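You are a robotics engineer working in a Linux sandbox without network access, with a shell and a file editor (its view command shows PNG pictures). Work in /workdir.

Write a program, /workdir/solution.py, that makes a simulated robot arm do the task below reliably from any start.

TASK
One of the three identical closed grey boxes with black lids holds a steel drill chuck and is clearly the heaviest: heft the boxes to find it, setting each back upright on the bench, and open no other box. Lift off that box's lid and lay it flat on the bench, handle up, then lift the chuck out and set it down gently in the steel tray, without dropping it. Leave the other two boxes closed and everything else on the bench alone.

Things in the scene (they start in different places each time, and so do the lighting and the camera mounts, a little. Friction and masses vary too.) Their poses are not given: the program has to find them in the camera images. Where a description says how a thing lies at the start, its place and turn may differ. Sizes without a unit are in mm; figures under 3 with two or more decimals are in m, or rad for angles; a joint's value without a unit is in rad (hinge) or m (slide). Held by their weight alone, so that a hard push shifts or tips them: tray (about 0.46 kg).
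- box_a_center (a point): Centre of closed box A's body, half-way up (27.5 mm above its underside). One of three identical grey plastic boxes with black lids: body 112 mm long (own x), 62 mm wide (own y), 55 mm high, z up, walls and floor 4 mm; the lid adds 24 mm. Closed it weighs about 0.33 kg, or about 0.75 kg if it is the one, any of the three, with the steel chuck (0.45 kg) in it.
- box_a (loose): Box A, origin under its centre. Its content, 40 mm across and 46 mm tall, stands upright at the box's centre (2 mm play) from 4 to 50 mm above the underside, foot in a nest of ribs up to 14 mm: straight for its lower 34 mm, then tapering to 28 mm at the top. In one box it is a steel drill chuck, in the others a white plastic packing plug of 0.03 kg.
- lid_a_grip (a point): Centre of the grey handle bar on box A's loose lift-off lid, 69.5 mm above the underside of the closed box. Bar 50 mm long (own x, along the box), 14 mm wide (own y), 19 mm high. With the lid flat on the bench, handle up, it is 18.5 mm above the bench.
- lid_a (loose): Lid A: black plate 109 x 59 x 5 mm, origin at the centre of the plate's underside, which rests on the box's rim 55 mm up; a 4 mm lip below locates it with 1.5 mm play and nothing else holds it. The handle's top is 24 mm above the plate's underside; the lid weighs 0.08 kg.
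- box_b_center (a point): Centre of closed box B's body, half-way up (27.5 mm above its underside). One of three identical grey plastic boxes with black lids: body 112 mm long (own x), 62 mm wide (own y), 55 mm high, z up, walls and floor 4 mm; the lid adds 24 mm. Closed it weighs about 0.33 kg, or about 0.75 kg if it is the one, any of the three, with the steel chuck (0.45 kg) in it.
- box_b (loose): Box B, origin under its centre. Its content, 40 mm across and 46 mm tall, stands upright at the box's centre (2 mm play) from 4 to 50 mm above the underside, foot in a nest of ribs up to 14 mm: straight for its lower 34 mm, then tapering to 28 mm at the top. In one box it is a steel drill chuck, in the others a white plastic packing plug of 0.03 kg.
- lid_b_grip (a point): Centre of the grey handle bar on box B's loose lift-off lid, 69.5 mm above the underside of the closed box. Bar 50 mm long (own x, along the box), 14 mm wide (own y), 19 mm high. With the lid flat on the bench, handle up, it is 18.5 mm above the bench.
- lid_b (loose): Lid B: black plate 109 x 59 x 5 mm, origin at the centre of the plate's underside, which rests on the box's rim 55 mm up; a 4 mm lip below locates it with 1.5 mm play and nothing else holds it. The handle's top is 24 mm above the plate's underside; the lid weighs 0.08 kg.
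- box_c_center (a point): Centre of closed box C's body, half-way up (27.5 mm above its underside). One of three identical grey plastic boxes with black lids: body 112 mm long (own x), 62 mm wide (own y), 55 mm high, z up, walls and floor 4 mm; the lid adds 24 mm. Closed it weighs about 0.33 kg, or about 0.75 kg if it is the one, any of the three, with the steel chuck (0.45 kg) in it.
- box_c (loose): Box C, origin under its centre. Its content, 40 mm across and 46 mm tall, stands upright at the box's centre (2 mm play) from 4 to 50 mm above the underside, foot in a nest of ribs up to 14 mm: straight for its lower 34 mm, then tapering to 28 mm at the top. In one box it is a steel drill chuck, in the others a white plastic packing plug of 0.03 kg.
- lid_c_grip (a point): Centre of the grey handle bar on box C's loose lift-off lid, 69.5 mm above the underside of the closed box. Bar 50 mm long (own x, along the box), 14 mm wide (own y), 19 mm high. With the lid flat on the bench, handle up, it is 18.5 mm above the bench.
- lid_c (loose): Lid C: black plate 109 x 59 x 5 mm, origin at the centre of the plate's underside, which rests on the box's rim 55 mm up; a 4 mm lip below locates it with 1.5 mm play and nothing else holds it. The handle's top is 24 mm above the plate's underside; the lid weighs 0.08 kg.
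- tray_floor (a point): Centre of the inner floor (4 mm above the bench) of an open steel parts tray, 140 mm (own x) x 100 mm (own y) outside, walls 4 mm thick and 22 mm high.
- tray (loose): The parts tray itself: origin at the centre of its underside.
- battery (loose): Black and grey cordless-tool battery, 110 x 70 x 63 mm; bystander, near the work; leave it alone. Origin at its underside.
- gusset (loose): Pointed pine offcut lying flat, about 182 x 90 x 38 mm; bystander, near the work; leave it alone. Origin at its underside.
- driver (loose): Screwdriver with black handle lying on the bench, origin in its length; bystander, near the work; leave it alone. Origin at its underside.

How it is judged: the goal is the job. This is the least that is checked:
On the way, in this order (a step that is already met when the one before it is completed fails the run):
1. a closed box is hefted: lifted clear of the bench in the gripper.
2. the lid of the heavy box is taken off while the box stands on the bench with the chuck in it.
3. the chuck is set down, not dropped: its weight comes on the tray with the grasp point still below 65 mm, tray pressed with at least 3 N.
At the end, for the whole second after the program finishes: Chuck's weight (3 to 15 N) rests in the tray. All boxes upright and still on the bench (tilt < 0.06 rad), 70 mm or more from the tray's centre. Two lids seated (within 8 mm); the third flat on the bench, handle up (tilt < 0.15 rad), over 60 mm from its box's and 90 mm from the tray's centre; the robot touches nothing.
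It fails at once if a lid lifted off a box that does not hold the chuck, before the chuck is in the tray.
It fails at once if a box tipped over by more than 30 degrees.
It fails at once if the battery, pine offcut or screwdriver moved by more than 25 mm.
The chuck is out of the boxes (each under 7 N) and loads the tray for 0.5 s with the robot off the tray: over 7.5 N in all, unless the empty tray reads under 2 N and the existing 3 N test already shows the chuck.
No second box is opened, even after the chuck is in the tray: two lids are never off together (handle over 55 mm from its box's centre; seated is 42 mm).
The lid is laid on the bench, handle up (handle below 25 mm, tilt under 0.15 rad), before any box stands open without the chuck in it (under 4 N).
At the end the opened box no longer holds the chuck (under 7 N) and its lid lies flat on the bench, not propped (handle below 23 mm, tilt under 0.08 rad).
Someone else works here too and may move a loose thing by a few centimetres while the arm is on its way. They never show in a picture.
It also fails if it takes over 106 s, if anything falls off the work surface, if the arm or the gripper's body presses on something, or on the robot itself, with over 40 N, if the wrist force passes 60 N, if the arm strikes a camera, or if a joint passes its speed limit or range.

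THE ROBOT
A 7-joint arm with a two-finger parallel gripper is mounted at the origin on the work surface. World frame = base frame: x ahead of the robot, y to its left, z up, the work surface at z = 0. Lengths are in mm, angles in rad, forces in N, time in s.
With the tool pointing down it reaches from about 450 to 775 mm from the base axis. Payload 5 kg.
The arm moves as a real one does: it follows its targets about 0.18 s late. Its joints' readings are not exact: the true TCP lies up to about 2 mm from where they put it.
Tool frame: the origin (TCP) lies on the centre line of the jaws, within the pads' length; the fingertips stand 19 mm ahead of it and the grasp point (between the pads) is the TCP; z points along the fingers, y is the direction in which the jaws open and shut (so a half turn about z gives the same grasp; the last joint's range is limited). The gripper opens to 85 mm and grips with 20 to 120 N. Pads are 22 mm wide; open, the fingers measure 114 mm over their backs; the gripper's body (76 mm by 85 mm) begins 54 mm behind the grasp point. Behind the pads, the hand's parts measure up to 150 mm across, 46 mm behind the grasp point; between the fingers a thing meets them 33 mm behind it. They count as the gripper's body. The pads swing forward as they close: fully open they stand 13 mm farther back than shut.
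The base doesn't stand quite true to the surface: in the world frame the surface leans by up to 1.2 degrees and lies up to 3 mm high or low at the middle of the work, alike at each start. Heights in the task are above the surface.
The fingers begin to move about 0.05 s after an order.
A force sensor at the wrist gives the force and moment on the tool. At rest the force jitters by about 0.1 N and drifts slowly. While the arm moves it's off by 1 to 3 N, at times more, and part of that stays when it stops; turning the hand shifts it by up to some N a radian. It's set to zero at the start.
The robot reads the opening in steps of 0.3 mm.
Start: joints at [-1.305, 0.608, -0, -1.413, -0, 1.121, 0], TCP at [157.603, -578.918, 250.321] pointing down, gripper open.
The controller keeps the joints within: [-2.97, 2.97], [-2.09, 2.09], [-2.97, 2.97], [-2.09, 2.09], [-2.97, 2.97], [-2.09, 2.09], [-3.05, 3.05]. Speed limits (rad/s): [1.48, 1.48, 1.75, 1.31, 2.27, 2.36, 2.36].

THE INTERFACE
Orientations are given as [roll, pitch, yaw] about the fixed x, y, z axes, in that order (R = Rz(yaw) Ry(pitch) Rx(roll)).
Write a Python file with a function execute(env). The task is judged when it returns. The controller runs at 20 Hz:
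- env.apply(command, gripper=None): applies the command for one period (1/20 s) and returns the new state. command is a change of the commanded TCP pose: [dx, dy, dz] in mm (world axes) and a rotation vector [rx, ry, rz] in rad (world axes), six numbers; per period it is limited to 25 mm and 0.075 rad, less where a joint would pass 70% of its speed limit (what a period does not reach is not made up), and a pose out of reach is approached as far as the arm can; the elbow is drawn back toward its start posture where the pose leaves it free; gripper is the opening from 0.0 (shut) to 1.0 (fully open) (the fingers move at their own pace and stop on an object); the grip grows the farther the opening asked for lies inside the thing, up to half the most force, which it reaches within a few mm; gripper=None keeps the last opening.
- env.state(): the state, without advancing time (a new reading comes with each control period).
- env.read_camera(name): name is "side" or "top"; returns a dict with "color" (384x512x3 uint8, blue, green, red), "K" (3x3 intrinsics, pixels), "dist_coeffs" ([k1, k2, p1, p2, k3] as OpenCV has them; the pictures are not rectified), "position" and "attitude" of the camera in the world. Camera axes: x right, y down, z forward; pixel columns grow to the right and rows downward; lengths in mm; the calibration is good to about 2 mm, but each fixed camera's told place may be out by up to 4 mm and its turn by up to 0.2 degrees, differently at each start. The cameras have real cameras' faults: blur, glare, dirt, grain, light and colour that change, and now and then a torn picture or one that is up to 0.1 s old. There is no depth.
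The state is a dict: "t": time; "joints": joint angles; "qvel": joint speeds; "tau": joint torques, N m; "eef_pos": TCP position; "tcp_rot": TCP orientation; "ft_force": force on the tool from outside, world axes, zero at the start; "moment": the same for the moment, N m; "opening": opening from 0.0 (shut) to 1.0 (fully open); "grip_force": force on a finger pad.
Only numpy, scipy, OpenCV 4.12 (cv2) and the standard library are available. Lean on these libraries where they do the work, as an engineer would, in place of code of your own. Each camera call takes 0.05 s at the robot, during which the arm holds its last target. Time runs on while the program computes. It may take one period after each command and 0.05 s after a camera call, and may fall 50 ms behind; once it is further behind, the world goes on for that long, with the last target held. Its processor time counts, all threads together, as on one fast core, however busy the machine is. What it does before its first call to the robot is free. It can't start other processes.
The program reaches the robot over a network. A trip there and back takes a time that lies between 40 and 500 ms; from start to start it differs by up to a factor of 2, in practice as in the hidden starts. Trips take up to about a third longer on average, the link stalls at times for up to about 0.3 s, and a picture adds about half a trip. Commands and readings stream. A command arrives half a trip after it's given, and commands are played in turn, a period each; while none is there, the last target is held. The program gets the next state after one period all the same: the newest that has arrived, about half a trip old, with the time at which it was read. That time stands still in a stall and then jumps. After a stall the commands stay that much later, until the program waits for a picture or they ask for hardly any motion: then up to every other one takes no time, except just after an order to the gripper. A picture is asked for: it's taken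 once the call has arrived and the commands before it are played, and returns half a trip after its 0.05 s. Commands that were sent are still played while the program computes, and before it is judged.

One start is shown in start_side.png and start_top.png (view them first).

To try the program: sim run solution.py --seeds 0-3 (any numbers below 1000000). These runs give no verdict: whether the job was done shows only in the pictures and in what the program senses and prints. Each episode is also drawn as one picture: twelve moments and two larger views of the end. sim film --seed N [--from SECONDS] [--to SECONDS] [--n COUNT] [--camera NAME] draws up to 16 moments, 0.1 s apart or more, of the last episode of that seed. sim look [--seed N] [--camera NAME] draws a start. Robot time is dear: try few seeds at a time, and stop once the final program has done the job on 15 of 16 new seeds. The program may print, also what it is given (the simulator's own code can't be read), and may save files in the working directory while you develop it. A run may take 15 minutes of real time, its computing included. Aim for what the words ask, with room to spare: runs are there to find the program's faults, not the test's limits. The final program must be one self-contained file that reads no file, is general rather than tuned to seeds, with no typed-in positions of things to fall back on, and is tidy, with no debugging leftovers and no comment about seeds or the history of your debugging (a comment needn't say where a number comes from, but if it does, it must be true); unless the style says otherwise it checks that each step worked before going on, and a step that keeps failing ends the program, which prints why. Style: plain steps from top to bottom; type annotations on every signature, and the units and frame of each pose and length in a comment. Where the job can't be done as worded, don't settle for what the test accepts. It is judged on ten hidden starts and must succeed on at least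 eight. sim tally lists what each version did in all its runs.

View /workdir/start_side.png

View /workdir/start_top.png

```bash
cd /workdir; ls -la; sim --help; sim run --help; sim look --help; sim film --help; nproc; python3 -V
```

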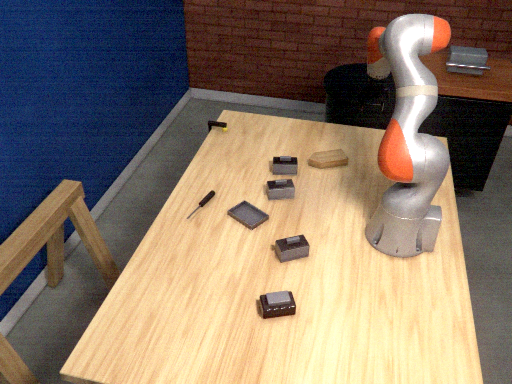

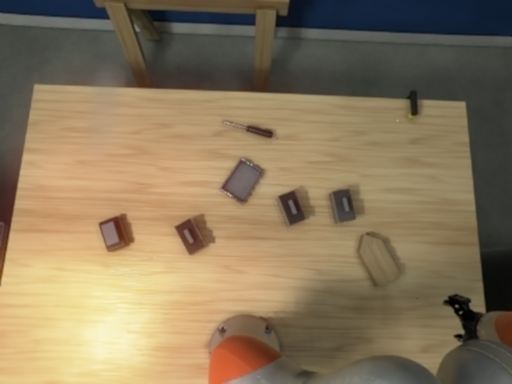

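```text
total 556
drwxr-xr-x  3 agent agent   4096 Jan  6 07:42 .
drwxr-xr-x 23 root  root    4096 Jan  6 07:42 ..
drwxr-xr-x  2 agent agent   4096 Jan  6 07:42 pics
-rw-r--r--  1 agent agent 372308 Jan  1  1970 start_side.png
-rw-r--r--  1 agent agent 184290 Jan  1  1970 start_top.png
usage: sim [-h] {run,look,film,tally} ...

positional arguments:
  {run,look,film,tally}

options:
  -h, --help            show this help message and exit
usage: sim run [-h] [--seeds SEEDS] [--film] program

positional arguments:
  program

options:
  -h, --help     show this help message and exit
  --seeds SEEDS
  --film
usage: sim look [-h] [--seed SEED] [--camera CAMERA]

options:
  -h, --help       show this help message and exit
  --seed SEED
  --camera CAMERA
usage: sim film [-h] [--seed SEED] [--from START] [--to STOP] [--n N]
                [--camera CAMERA]

options:
  -h, --help       show this help message and exit
  --seed SEED
  --from START
  --to STOP
  --n N
  --camera CAMERA
4
Python 3.13.15
```

```bash
cd /workdir; mkdir -p dev data; cat > dev/grab.py <<'E'
import numpy as np, pickle, time, os
def execute(env):
    s=env.state(); print(s)
    out=[]
    for i in range(3):
        for n in ("top","side"):
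            c=env.read_camera(n); out.append((n,c)); print(n,env.state()['t'])
    for n,c in out[:2]: print(n,{k:v for k,v in c.items() if k!='color'})
    k=len(os.listdir('/workdir/data'))
    pickle.dump(out,open(f'/workdir/data/g{k}_{os.getpid()}.pkl','wb'))
E
time sim run dev/grab.py --seeds 0-1; ls data pics; sim look --seed 2; python3 -c "import scipy,cv2,numpy;print(scipy.__version__,cv2.__version__,numpy.__version__)"; pip list 2>/dev/null
```

```text
seed 0: ran (2.83 s)
  peaks (forces smoothed over 0.04 s; joint_speed as a share of its limit): {'wrist_N': 0.03, 'joint_speed': 0.0}
  printed:
    {'t': 0.0, 'joints': array([-1.30500383e+00,  6.07798113e-01,  6.96519573e-06, -1.41319831e+00,
            1.45128821e-08,  1.12058962e+00,  6.94651492e-06]), 'qvel': array([-0.00277644, -0.00121261, -0.00226651,  0.00028597,  0.00126706,
            0.00460686,  0.00056658]), 'tau': array([-3.64340439e-01, -5.79038869e+01, -6.57792912e-01,  2.40378320e+01,
           -6.65684021e-01, -2.30715375e-02,  1.57290191e-02]), 'eef_pos': array([ 157.60594253, -578.92168107,  250.32283669]), 'tcp_rot': array([-3.14158866e+00, -6.61628372e-06, -1.30500507e+00]), 'ft_force': array([0., 0., 0.]), 'moment': array([-0.00141999, -0.0009185 , -0.0021359 ]), 'grip_force': 0.0, 'opening': 0.9985128805620607}
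    top 0.1917
    side 0.4333
    top 0.6833
    side 0.9333
    top 1.2083
    side 1.4667
    top {'K': array([[340.928,   0.   , 255.5  ],
           [  0.   , 340.928, 191.5  ],
           [  0.   ,   0.   ,   1.   ]]), 'dist_coeffs': array([-0.05,  0.06,  0.  ,  0.  ,  0.  ]), 'position': array([ 299.56255796,  -20.26536879, 1216.22115116]), 'attitude': array([-2.92432337,  0.0046771 , -1.54733175])}
    side {'K': array([[488.  ,   0.  , 255.58],
           [  0.  , 488.  , 200.78],
           [  0.  ,   0.  ,   1.  ]]), 'dist_coeffs': array([0.0198, 0.    , 0.    , 0.    , 0.    ]), 'position': array([ 229.41431941, 1488.72487467, 1273.80758206]), 'attitude': array([-2.23731529,  0.01031736, -2.93463012])}
seed 1: ran (2.72 s)
  peaks (forces smoothed over 0.04 s; joint_speed as a share of its limit): {'wrist_N': 0.03, 'joint_speed': 0.0}
  printed:
    {'t': 0.0, 'joints': array([-1.30499936e+00,  6.07802214e-01,  7.24319985e-07, -1.41320276e+00,
            1.27866374e-06,  1.12060145e+00, -1.89877782e-06]), 'qvel': array([-0.00235581, -0.00014437,  0.00322141,  0.00277439,  0.00162813,
            0.00242347,  0.00139067]), 'tau': array([-3.62054023e-01, -5.78868738e+01, -6.49614093e-01,  2.40580842e+01,
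           -6.50528964e-01, -1.65373136e-02,  1.54626397e-02]), 'eef_pos': array([ 157.60397636, -578.91621228,  250.3187718 ]), 'tcp_rot': array([-3.14159109e+00,  1.37761128e-05, -1.30499742e+00]), 'ft_force': array([0., 0., 0.]), 'moment': array([ 0.00210772, -0.00482237,  0.00142675]), 'grip_force': 0.0, 'opening': 0.9985128805620607}
    top 0.1583
    side 0.4167
    top 0.65
    side 0.8833
    top 1.125
    side 1.3583
    top {'K': array([[340.928,   0.   , 255.5  ],
           [  0.   , 340.928, 191.5  ],
           [  0.   ,   0.   ,   1.   ]]), 'dist_coeffs': array([-0.05,  0.06,  0.  ,  0.  ,  0.  ]), 'position': array([ 3.01458896e+02, -2.03738915e-01,  1.19987508e+03]), 'attitude': array([-2.91796612,  0.00910449, -1.68443416])}
    side {'K': array([[488.  ,   0.  , 255.58],
           [  0.  , 488.  , 200.78],
           [  0.  ,   0.  ,   1.  ]]), 'dist_coeffs': array([0.0198, 0.    , 0.    , 0.    , 0.    ]), 'position': array([ 245.85362223, 1486.40521651, 1269.4329443 ]), 'attitude': array([-2.23433692,  0.00802782, -2.95287891])}
2 run
data:
g0_862.pkl
g1_863.pkl

pics:
picture: /workdir/pics/look_1.png
1.16.1 4.12.0 2.3.5

real	0m4.251s
user	0m0.027s
sys	0m0.000s
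```

```bash
cd /workdir; sim run dev/grab.py --seeds 2-11 | grep -E "^seed|^    (top|side) [0-9]" | paste - - - - - - -; ls data pics; cat > dev/view.py <<'E'
import pickle,glob,cv2,numpy as np
fs=sorted(glob.glob('data/g*.pkl'),key=lambda f:int(f.split('/g')[1].split('_')[0]))
for nm,j in(('top',0),('side',1)):
    ims=[pickle.load(open(f,'rb'))[j][1]['color'] for f in fs]
    cv2.imwrite(f'pics/all_{nm}.png',np.vstack([np.hstack(ims[i:i+3]) for i in range(0,12,3)]))
d=pickle.load(open(fs[0],'rb'))
cv2.imwrite('pics/z.png',np.vstack([cv2.resize(d[0][1]['color'][130:280,80:420],None,fx=5,fy=5,interpolation=cv2.INTER_CUBIC),cv2.resize(d[1][1]['color'][140:280,170:382],(1700,1122),interpolation=cv2.INTER_CUBIC)]))
E
python3 dev/view.py
```

View /workdir/pics/all_top.png

View /workdir/pics/all_side.png

View /workdir/pics/z.png

```text
seed 2: ran (2.44 s)	    top 0.1417	    side 0.325	    top 0.525	    side 0.7083	    top 0.9	    side 1.1
seed 3: ran (3.2 s)	    top 0.225	    side 0.55	    top 0.85	    side 1.1667	    top 1.475	    side 1.8083
seed 4: ran (3.0 s)	    top 0.1917	    side 0.4833	    top 0.7667	    side 1.0417	    top 1.325	    side 1.625
seed 5: ran (2.53 s)	    top 0.1583	    side 0.3583	    top 0.5667	    side 0.7667	    top 0.975	    side 1.1833
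seed 6: ran (3.24 s)	    top 0.2167	    side 0.5083	    top 0.7917	    side 1.2583	    top 1.5583	    side 1.8583
seed 7: ran (2.84 s)	    top 0.175	    side 0.4083	    top 0.6417	    side 0.8667	    top 1.1167	    side 1.475
seed 8: ran (2.58 s)	    top 0.1667	    side 0.3833	    top 0.5833	    side 0.8	    top 1.0083	    side 1.225
seed 9: ran (2.81 s)	    top 0.1917	    side 0.4417	    top 0.6833	    side 0.9583	    top 1.2	    side 1.4417
seed 10: ran (2.84 s)	    top 0.175	    side 0.4333	    top 0.6833	    side 0.9083	    top 1.225	    side 1.4667
seed 11: ran (2.73 s)	    top 0.175	    side 0.4	    top 0.6583	    side 0.8917	    top 1.1333	    side 1.3583
data:
g0_862.pkl
g10_4201.pkl
g11_4204.pkl
g1_863.pkl
g2_1598.pkl
g3_1600.pkl
g4_1599.pkl
g5_1597.pkl
g6_2948.pkl
g7_2954.pkl
g8_2957.pkl
g9_2951.pkl

pics:
look_1.png
```

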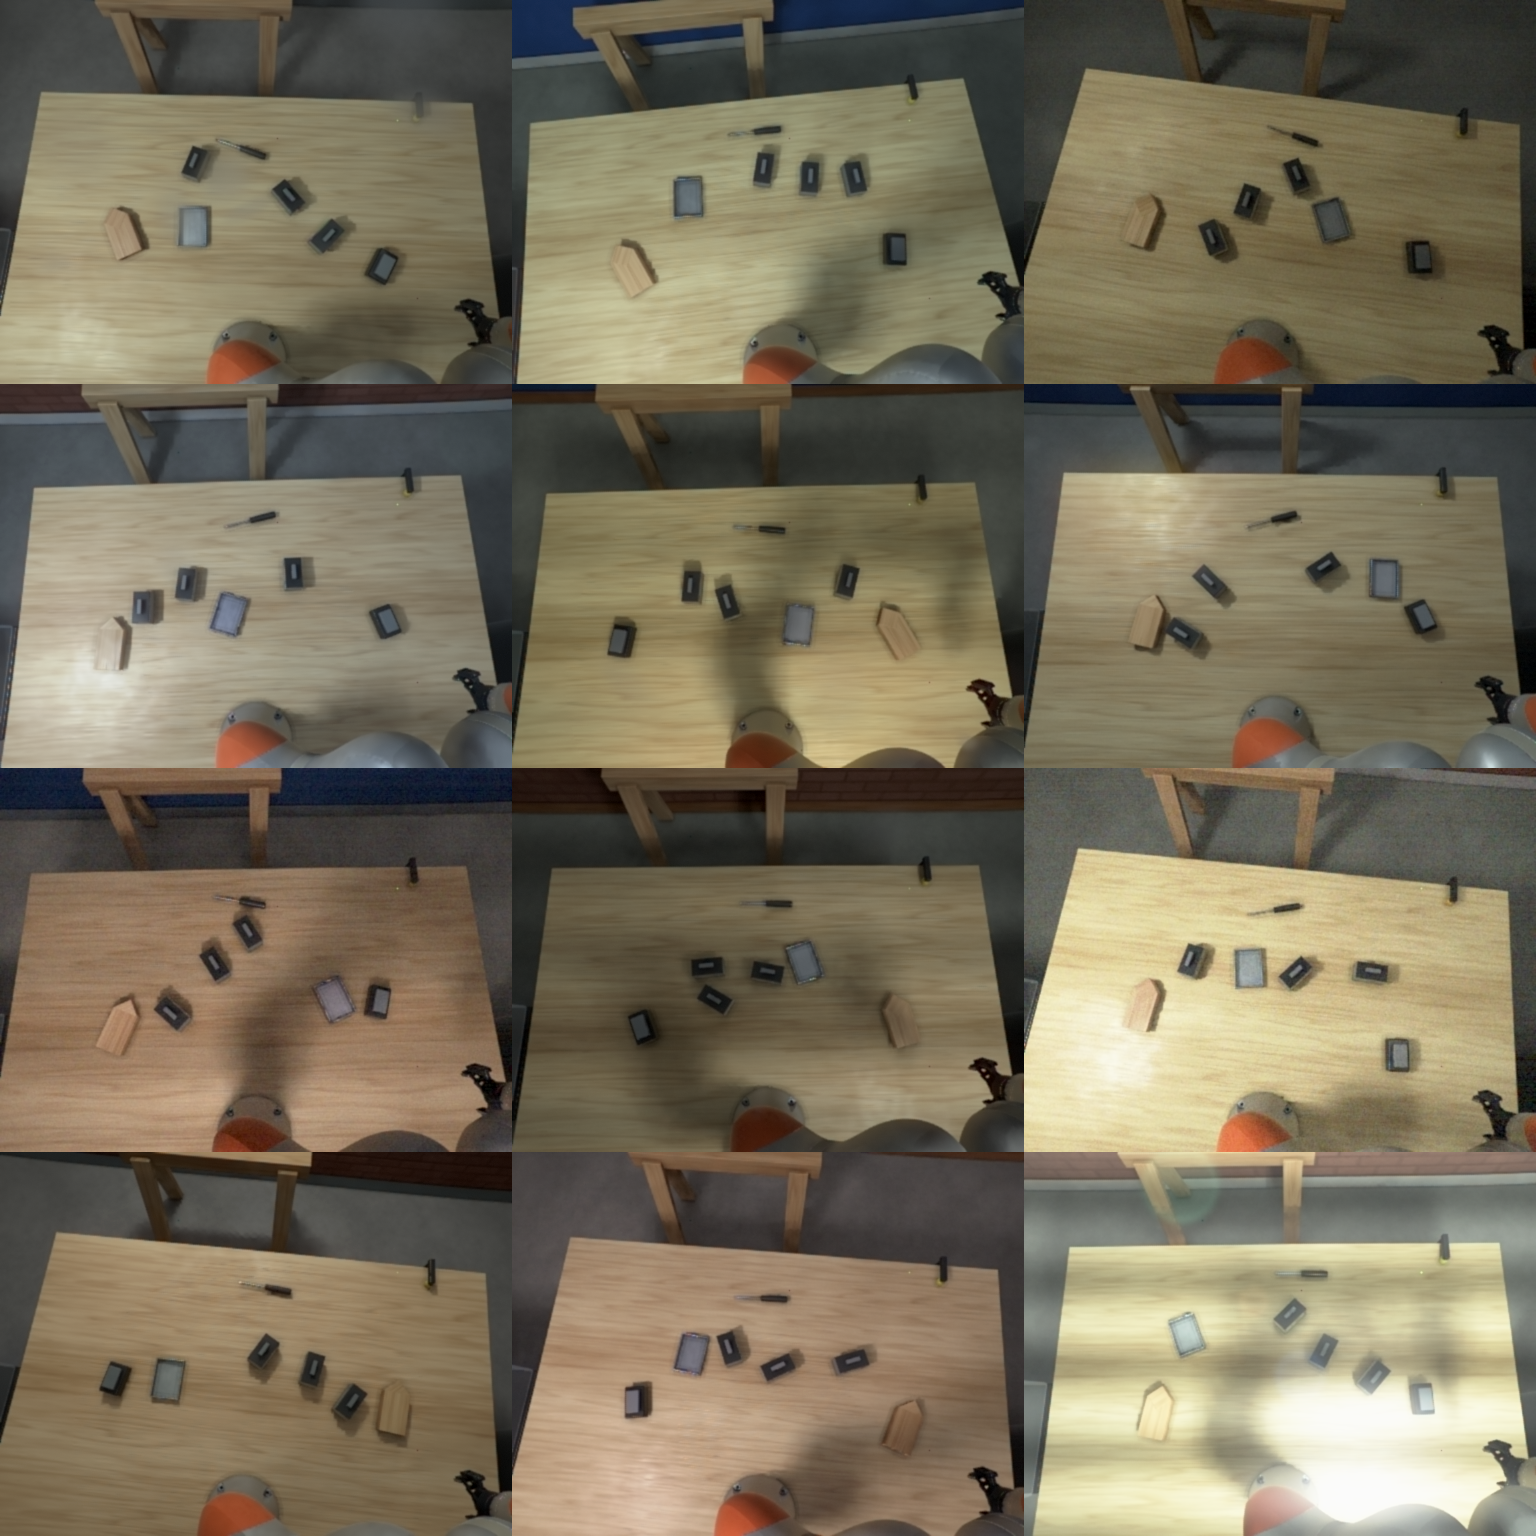

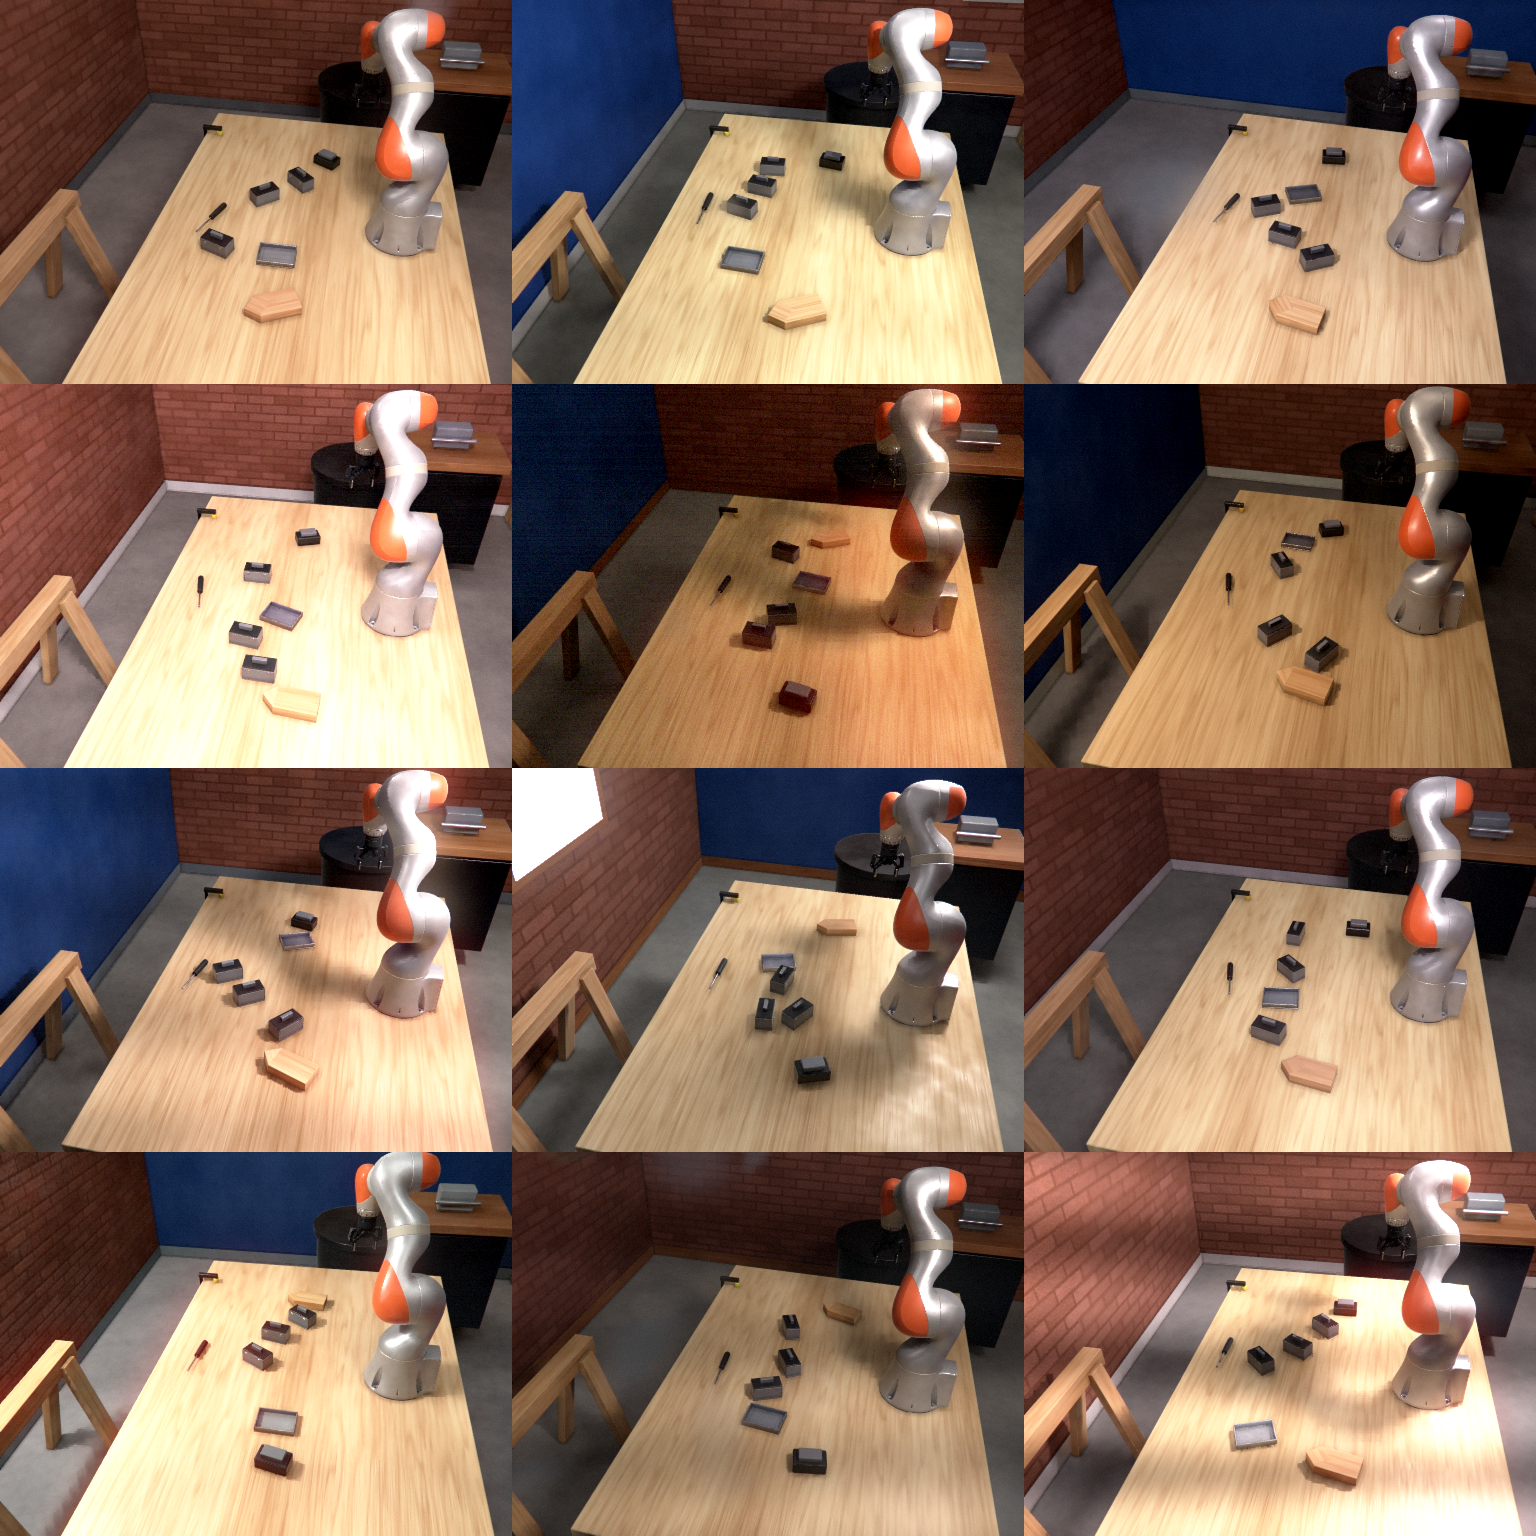

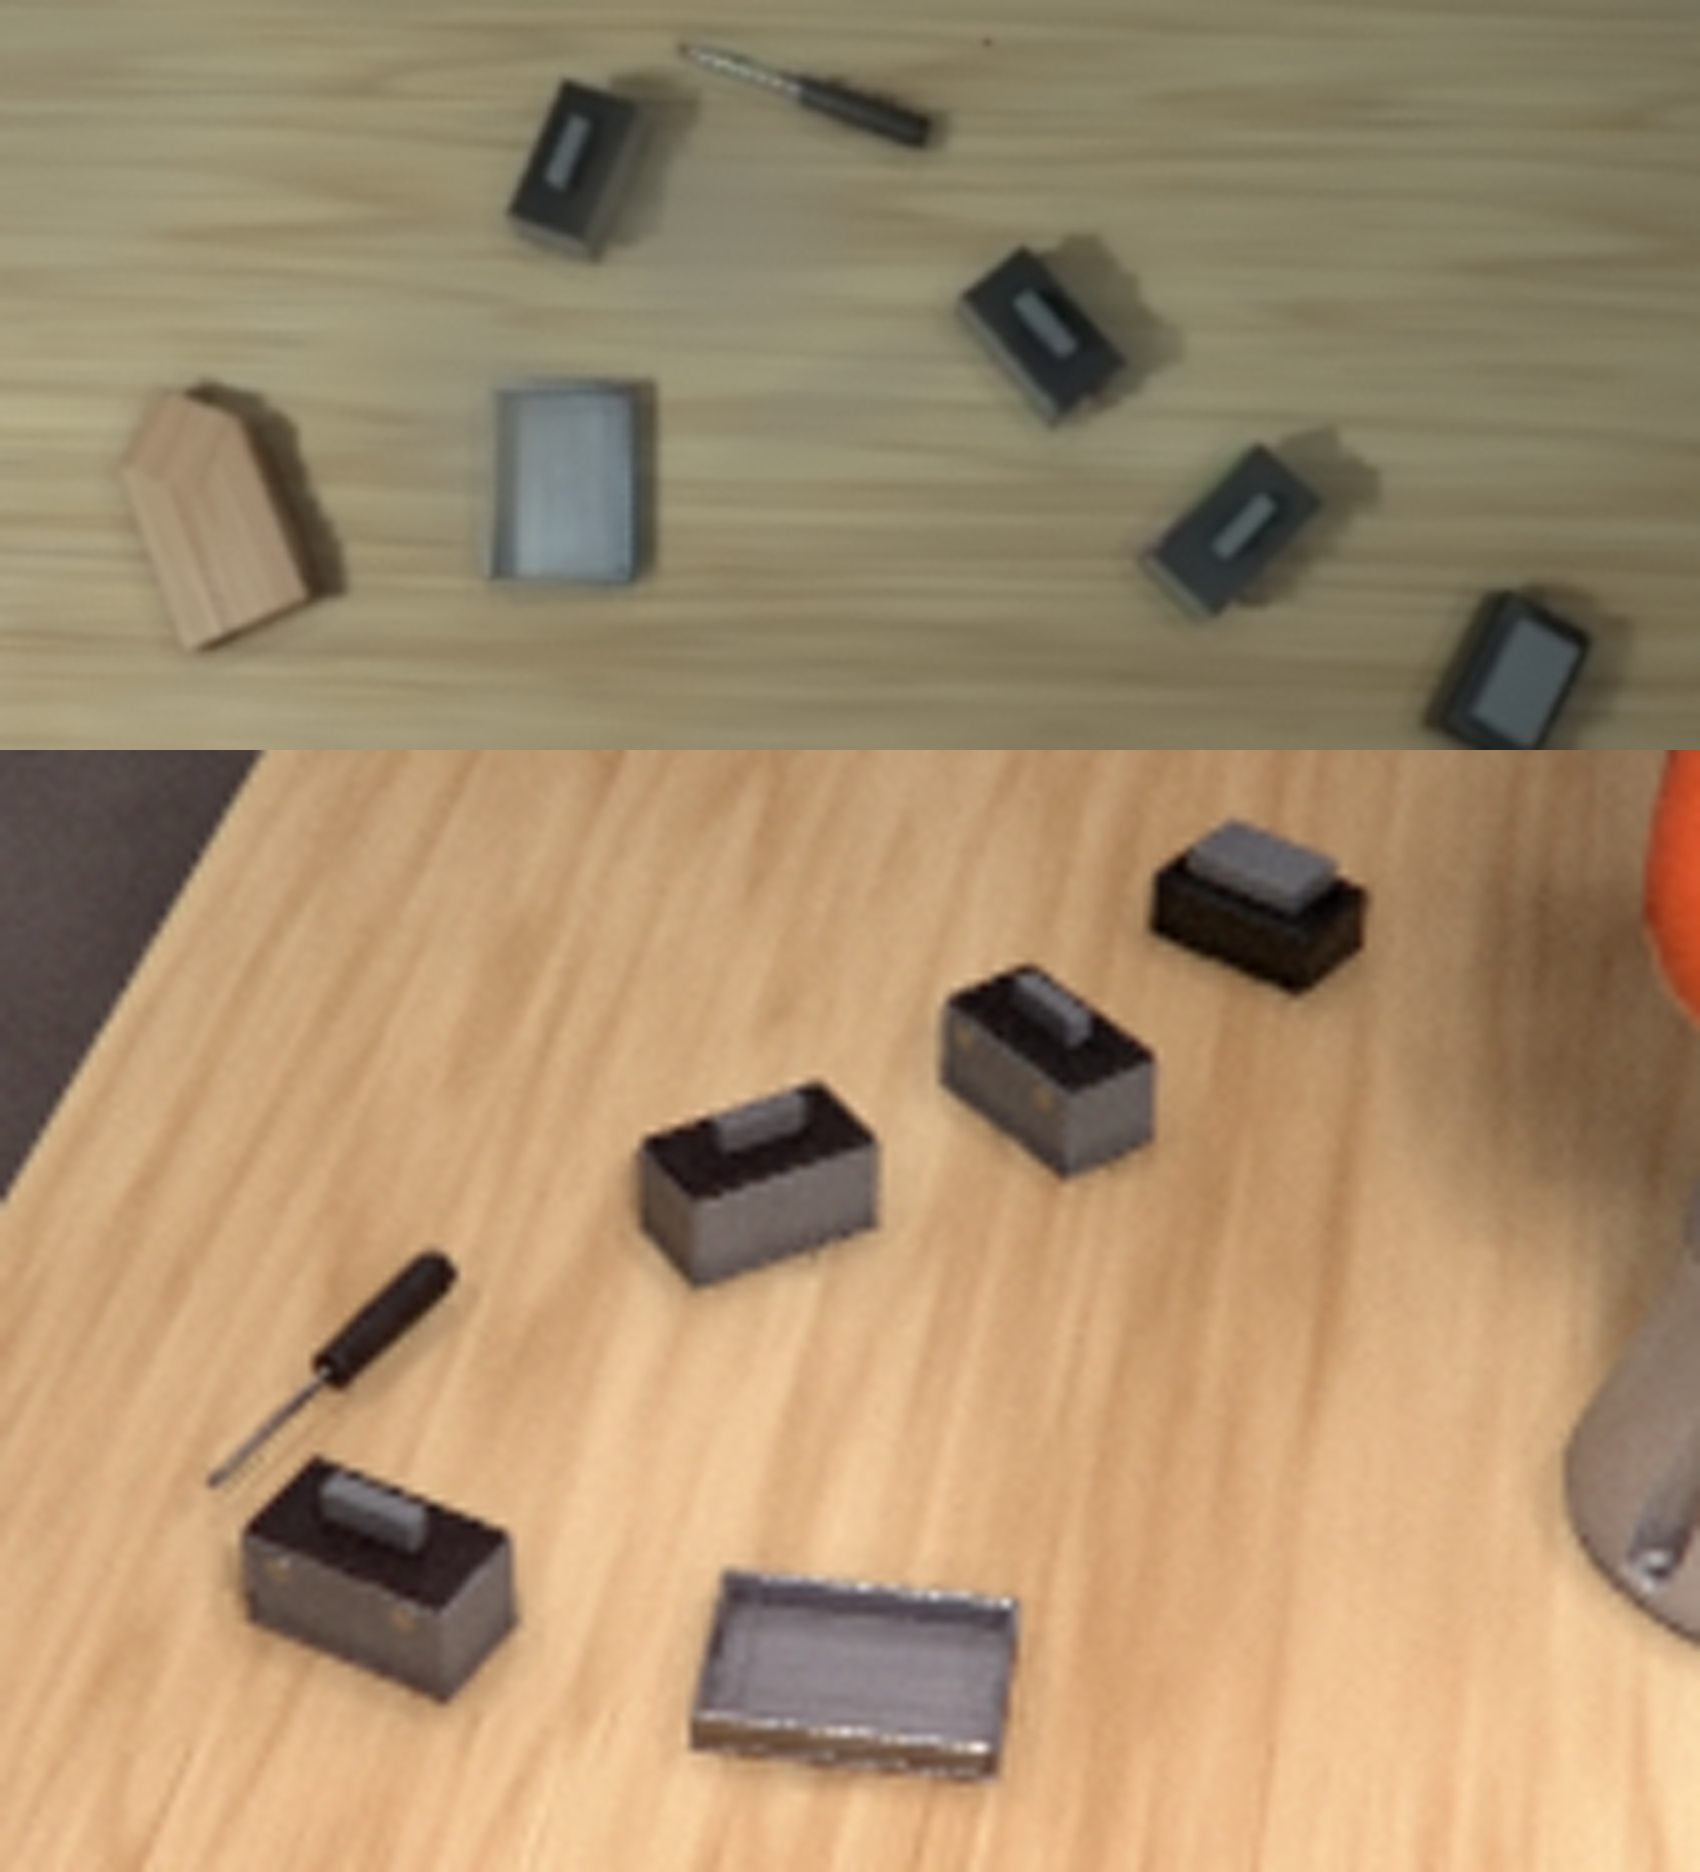

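```bash
cd /workdir; cat > dev/probe.py <<'E'
import numpy as np, pickle
from scipy.spatial.transform import Rotation as Ro
def execute(env):
    s=env.state(); log=[]
    P=s['eef_pos'].copy(); Y=[s['tcp_rot'][2]]
    def step(d,dy=0,g=None,tag=''):
        s=env.apply([*d,0,0,dy],g); P[:]+=d; Y[0]+=dy
        log.append((tag,P.copy(),Y[0],s)); return s
    def move(p,yaw,T,g=None):
        n=int(T*20); p0=P.copy(); y0=Y[0]
        for i in range(1,n+1):
            u=i/n; u=u*u*(3-2*u)
            step(p0+(np.array(p)-p0)*u-P,y0+(yaw-y0)*u-Y[0],g,'move')
    def wait(T,g=None,tag='wait'):
        return [step(np.zeros(3),0,g,tag) for i in range(int(T*20))]
    for g in (0.75,0.5,0.25,0.0):
        r=wait(1.0,g,'grip'); print(g,[round(x['opening'],3) for x in r[::2]],r[-1]['grip_force'])
    for (x,y) in [(250,-550),(720,-280),(470,0),(600,380),(250,550)]:
        yaw=np.arctan2(y,x)
        move([x,y,160],yaw,3); move([x,y,36],yaw,1.5); r=wait(1)
        f0=np.mean([q['ft_force'] for q in r[-6:]],0)
        print('at',P.round(1),r[-1]['eef_pos'].round(2),r[-1]['tcp_rot'].round(4),f0.round(2),r[-1]['moment'].round(3))
        for i in range(200):
            s=step(np.array([0,0,-0.15]),tag='touch')
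            if s['ft_force'][2]-f0[2]>3: break
        r=wait(1,tag='press'); print(' touch',P.round(2),s['eef_pos'].round(2),r[-1]['eef_pos'].round(2),(r[-1]['ft_force']-f0).round(1))
        move([x,y,160],yaw,1.5)
    pickle.dump(log,open('/workdir/data/probe.pkl','wb'))
E
cat > dev/chk.py <<'E'
import pickle,glob,cv2,numpy as np
from scipy.spatial.transform import Rotation as Ro
c=pickle.load(open(glob.glob('data/g1_*')[0],'rb'))[0][1]; print(c['position'])
R=Ro.from_euler('xyz',c['attitude']).as_matrix()
P=np.array([(250,-550,0),(720,-280,0),(470,0,0),(600,380,0),(250,550,0)],float)
print(cv2.projectPoints((P-c['position'])@R,np.zeros(3),np.zeros(3),c['K'],c['dist_coeffs'])[0].reshape(-1,2))
E
python3 dev/chk.py
```

```text
[ 3.01458896e+02 -2.03738915e-01  1.19987508e+03]
[[418.36790699 264.9891394 ]
 [320.29556813 145.6613957 ]
 [253.13180998 220.53693108]
 [144.94471744 196.94203123]
 [ 99.90599798 302.45735015]]
```

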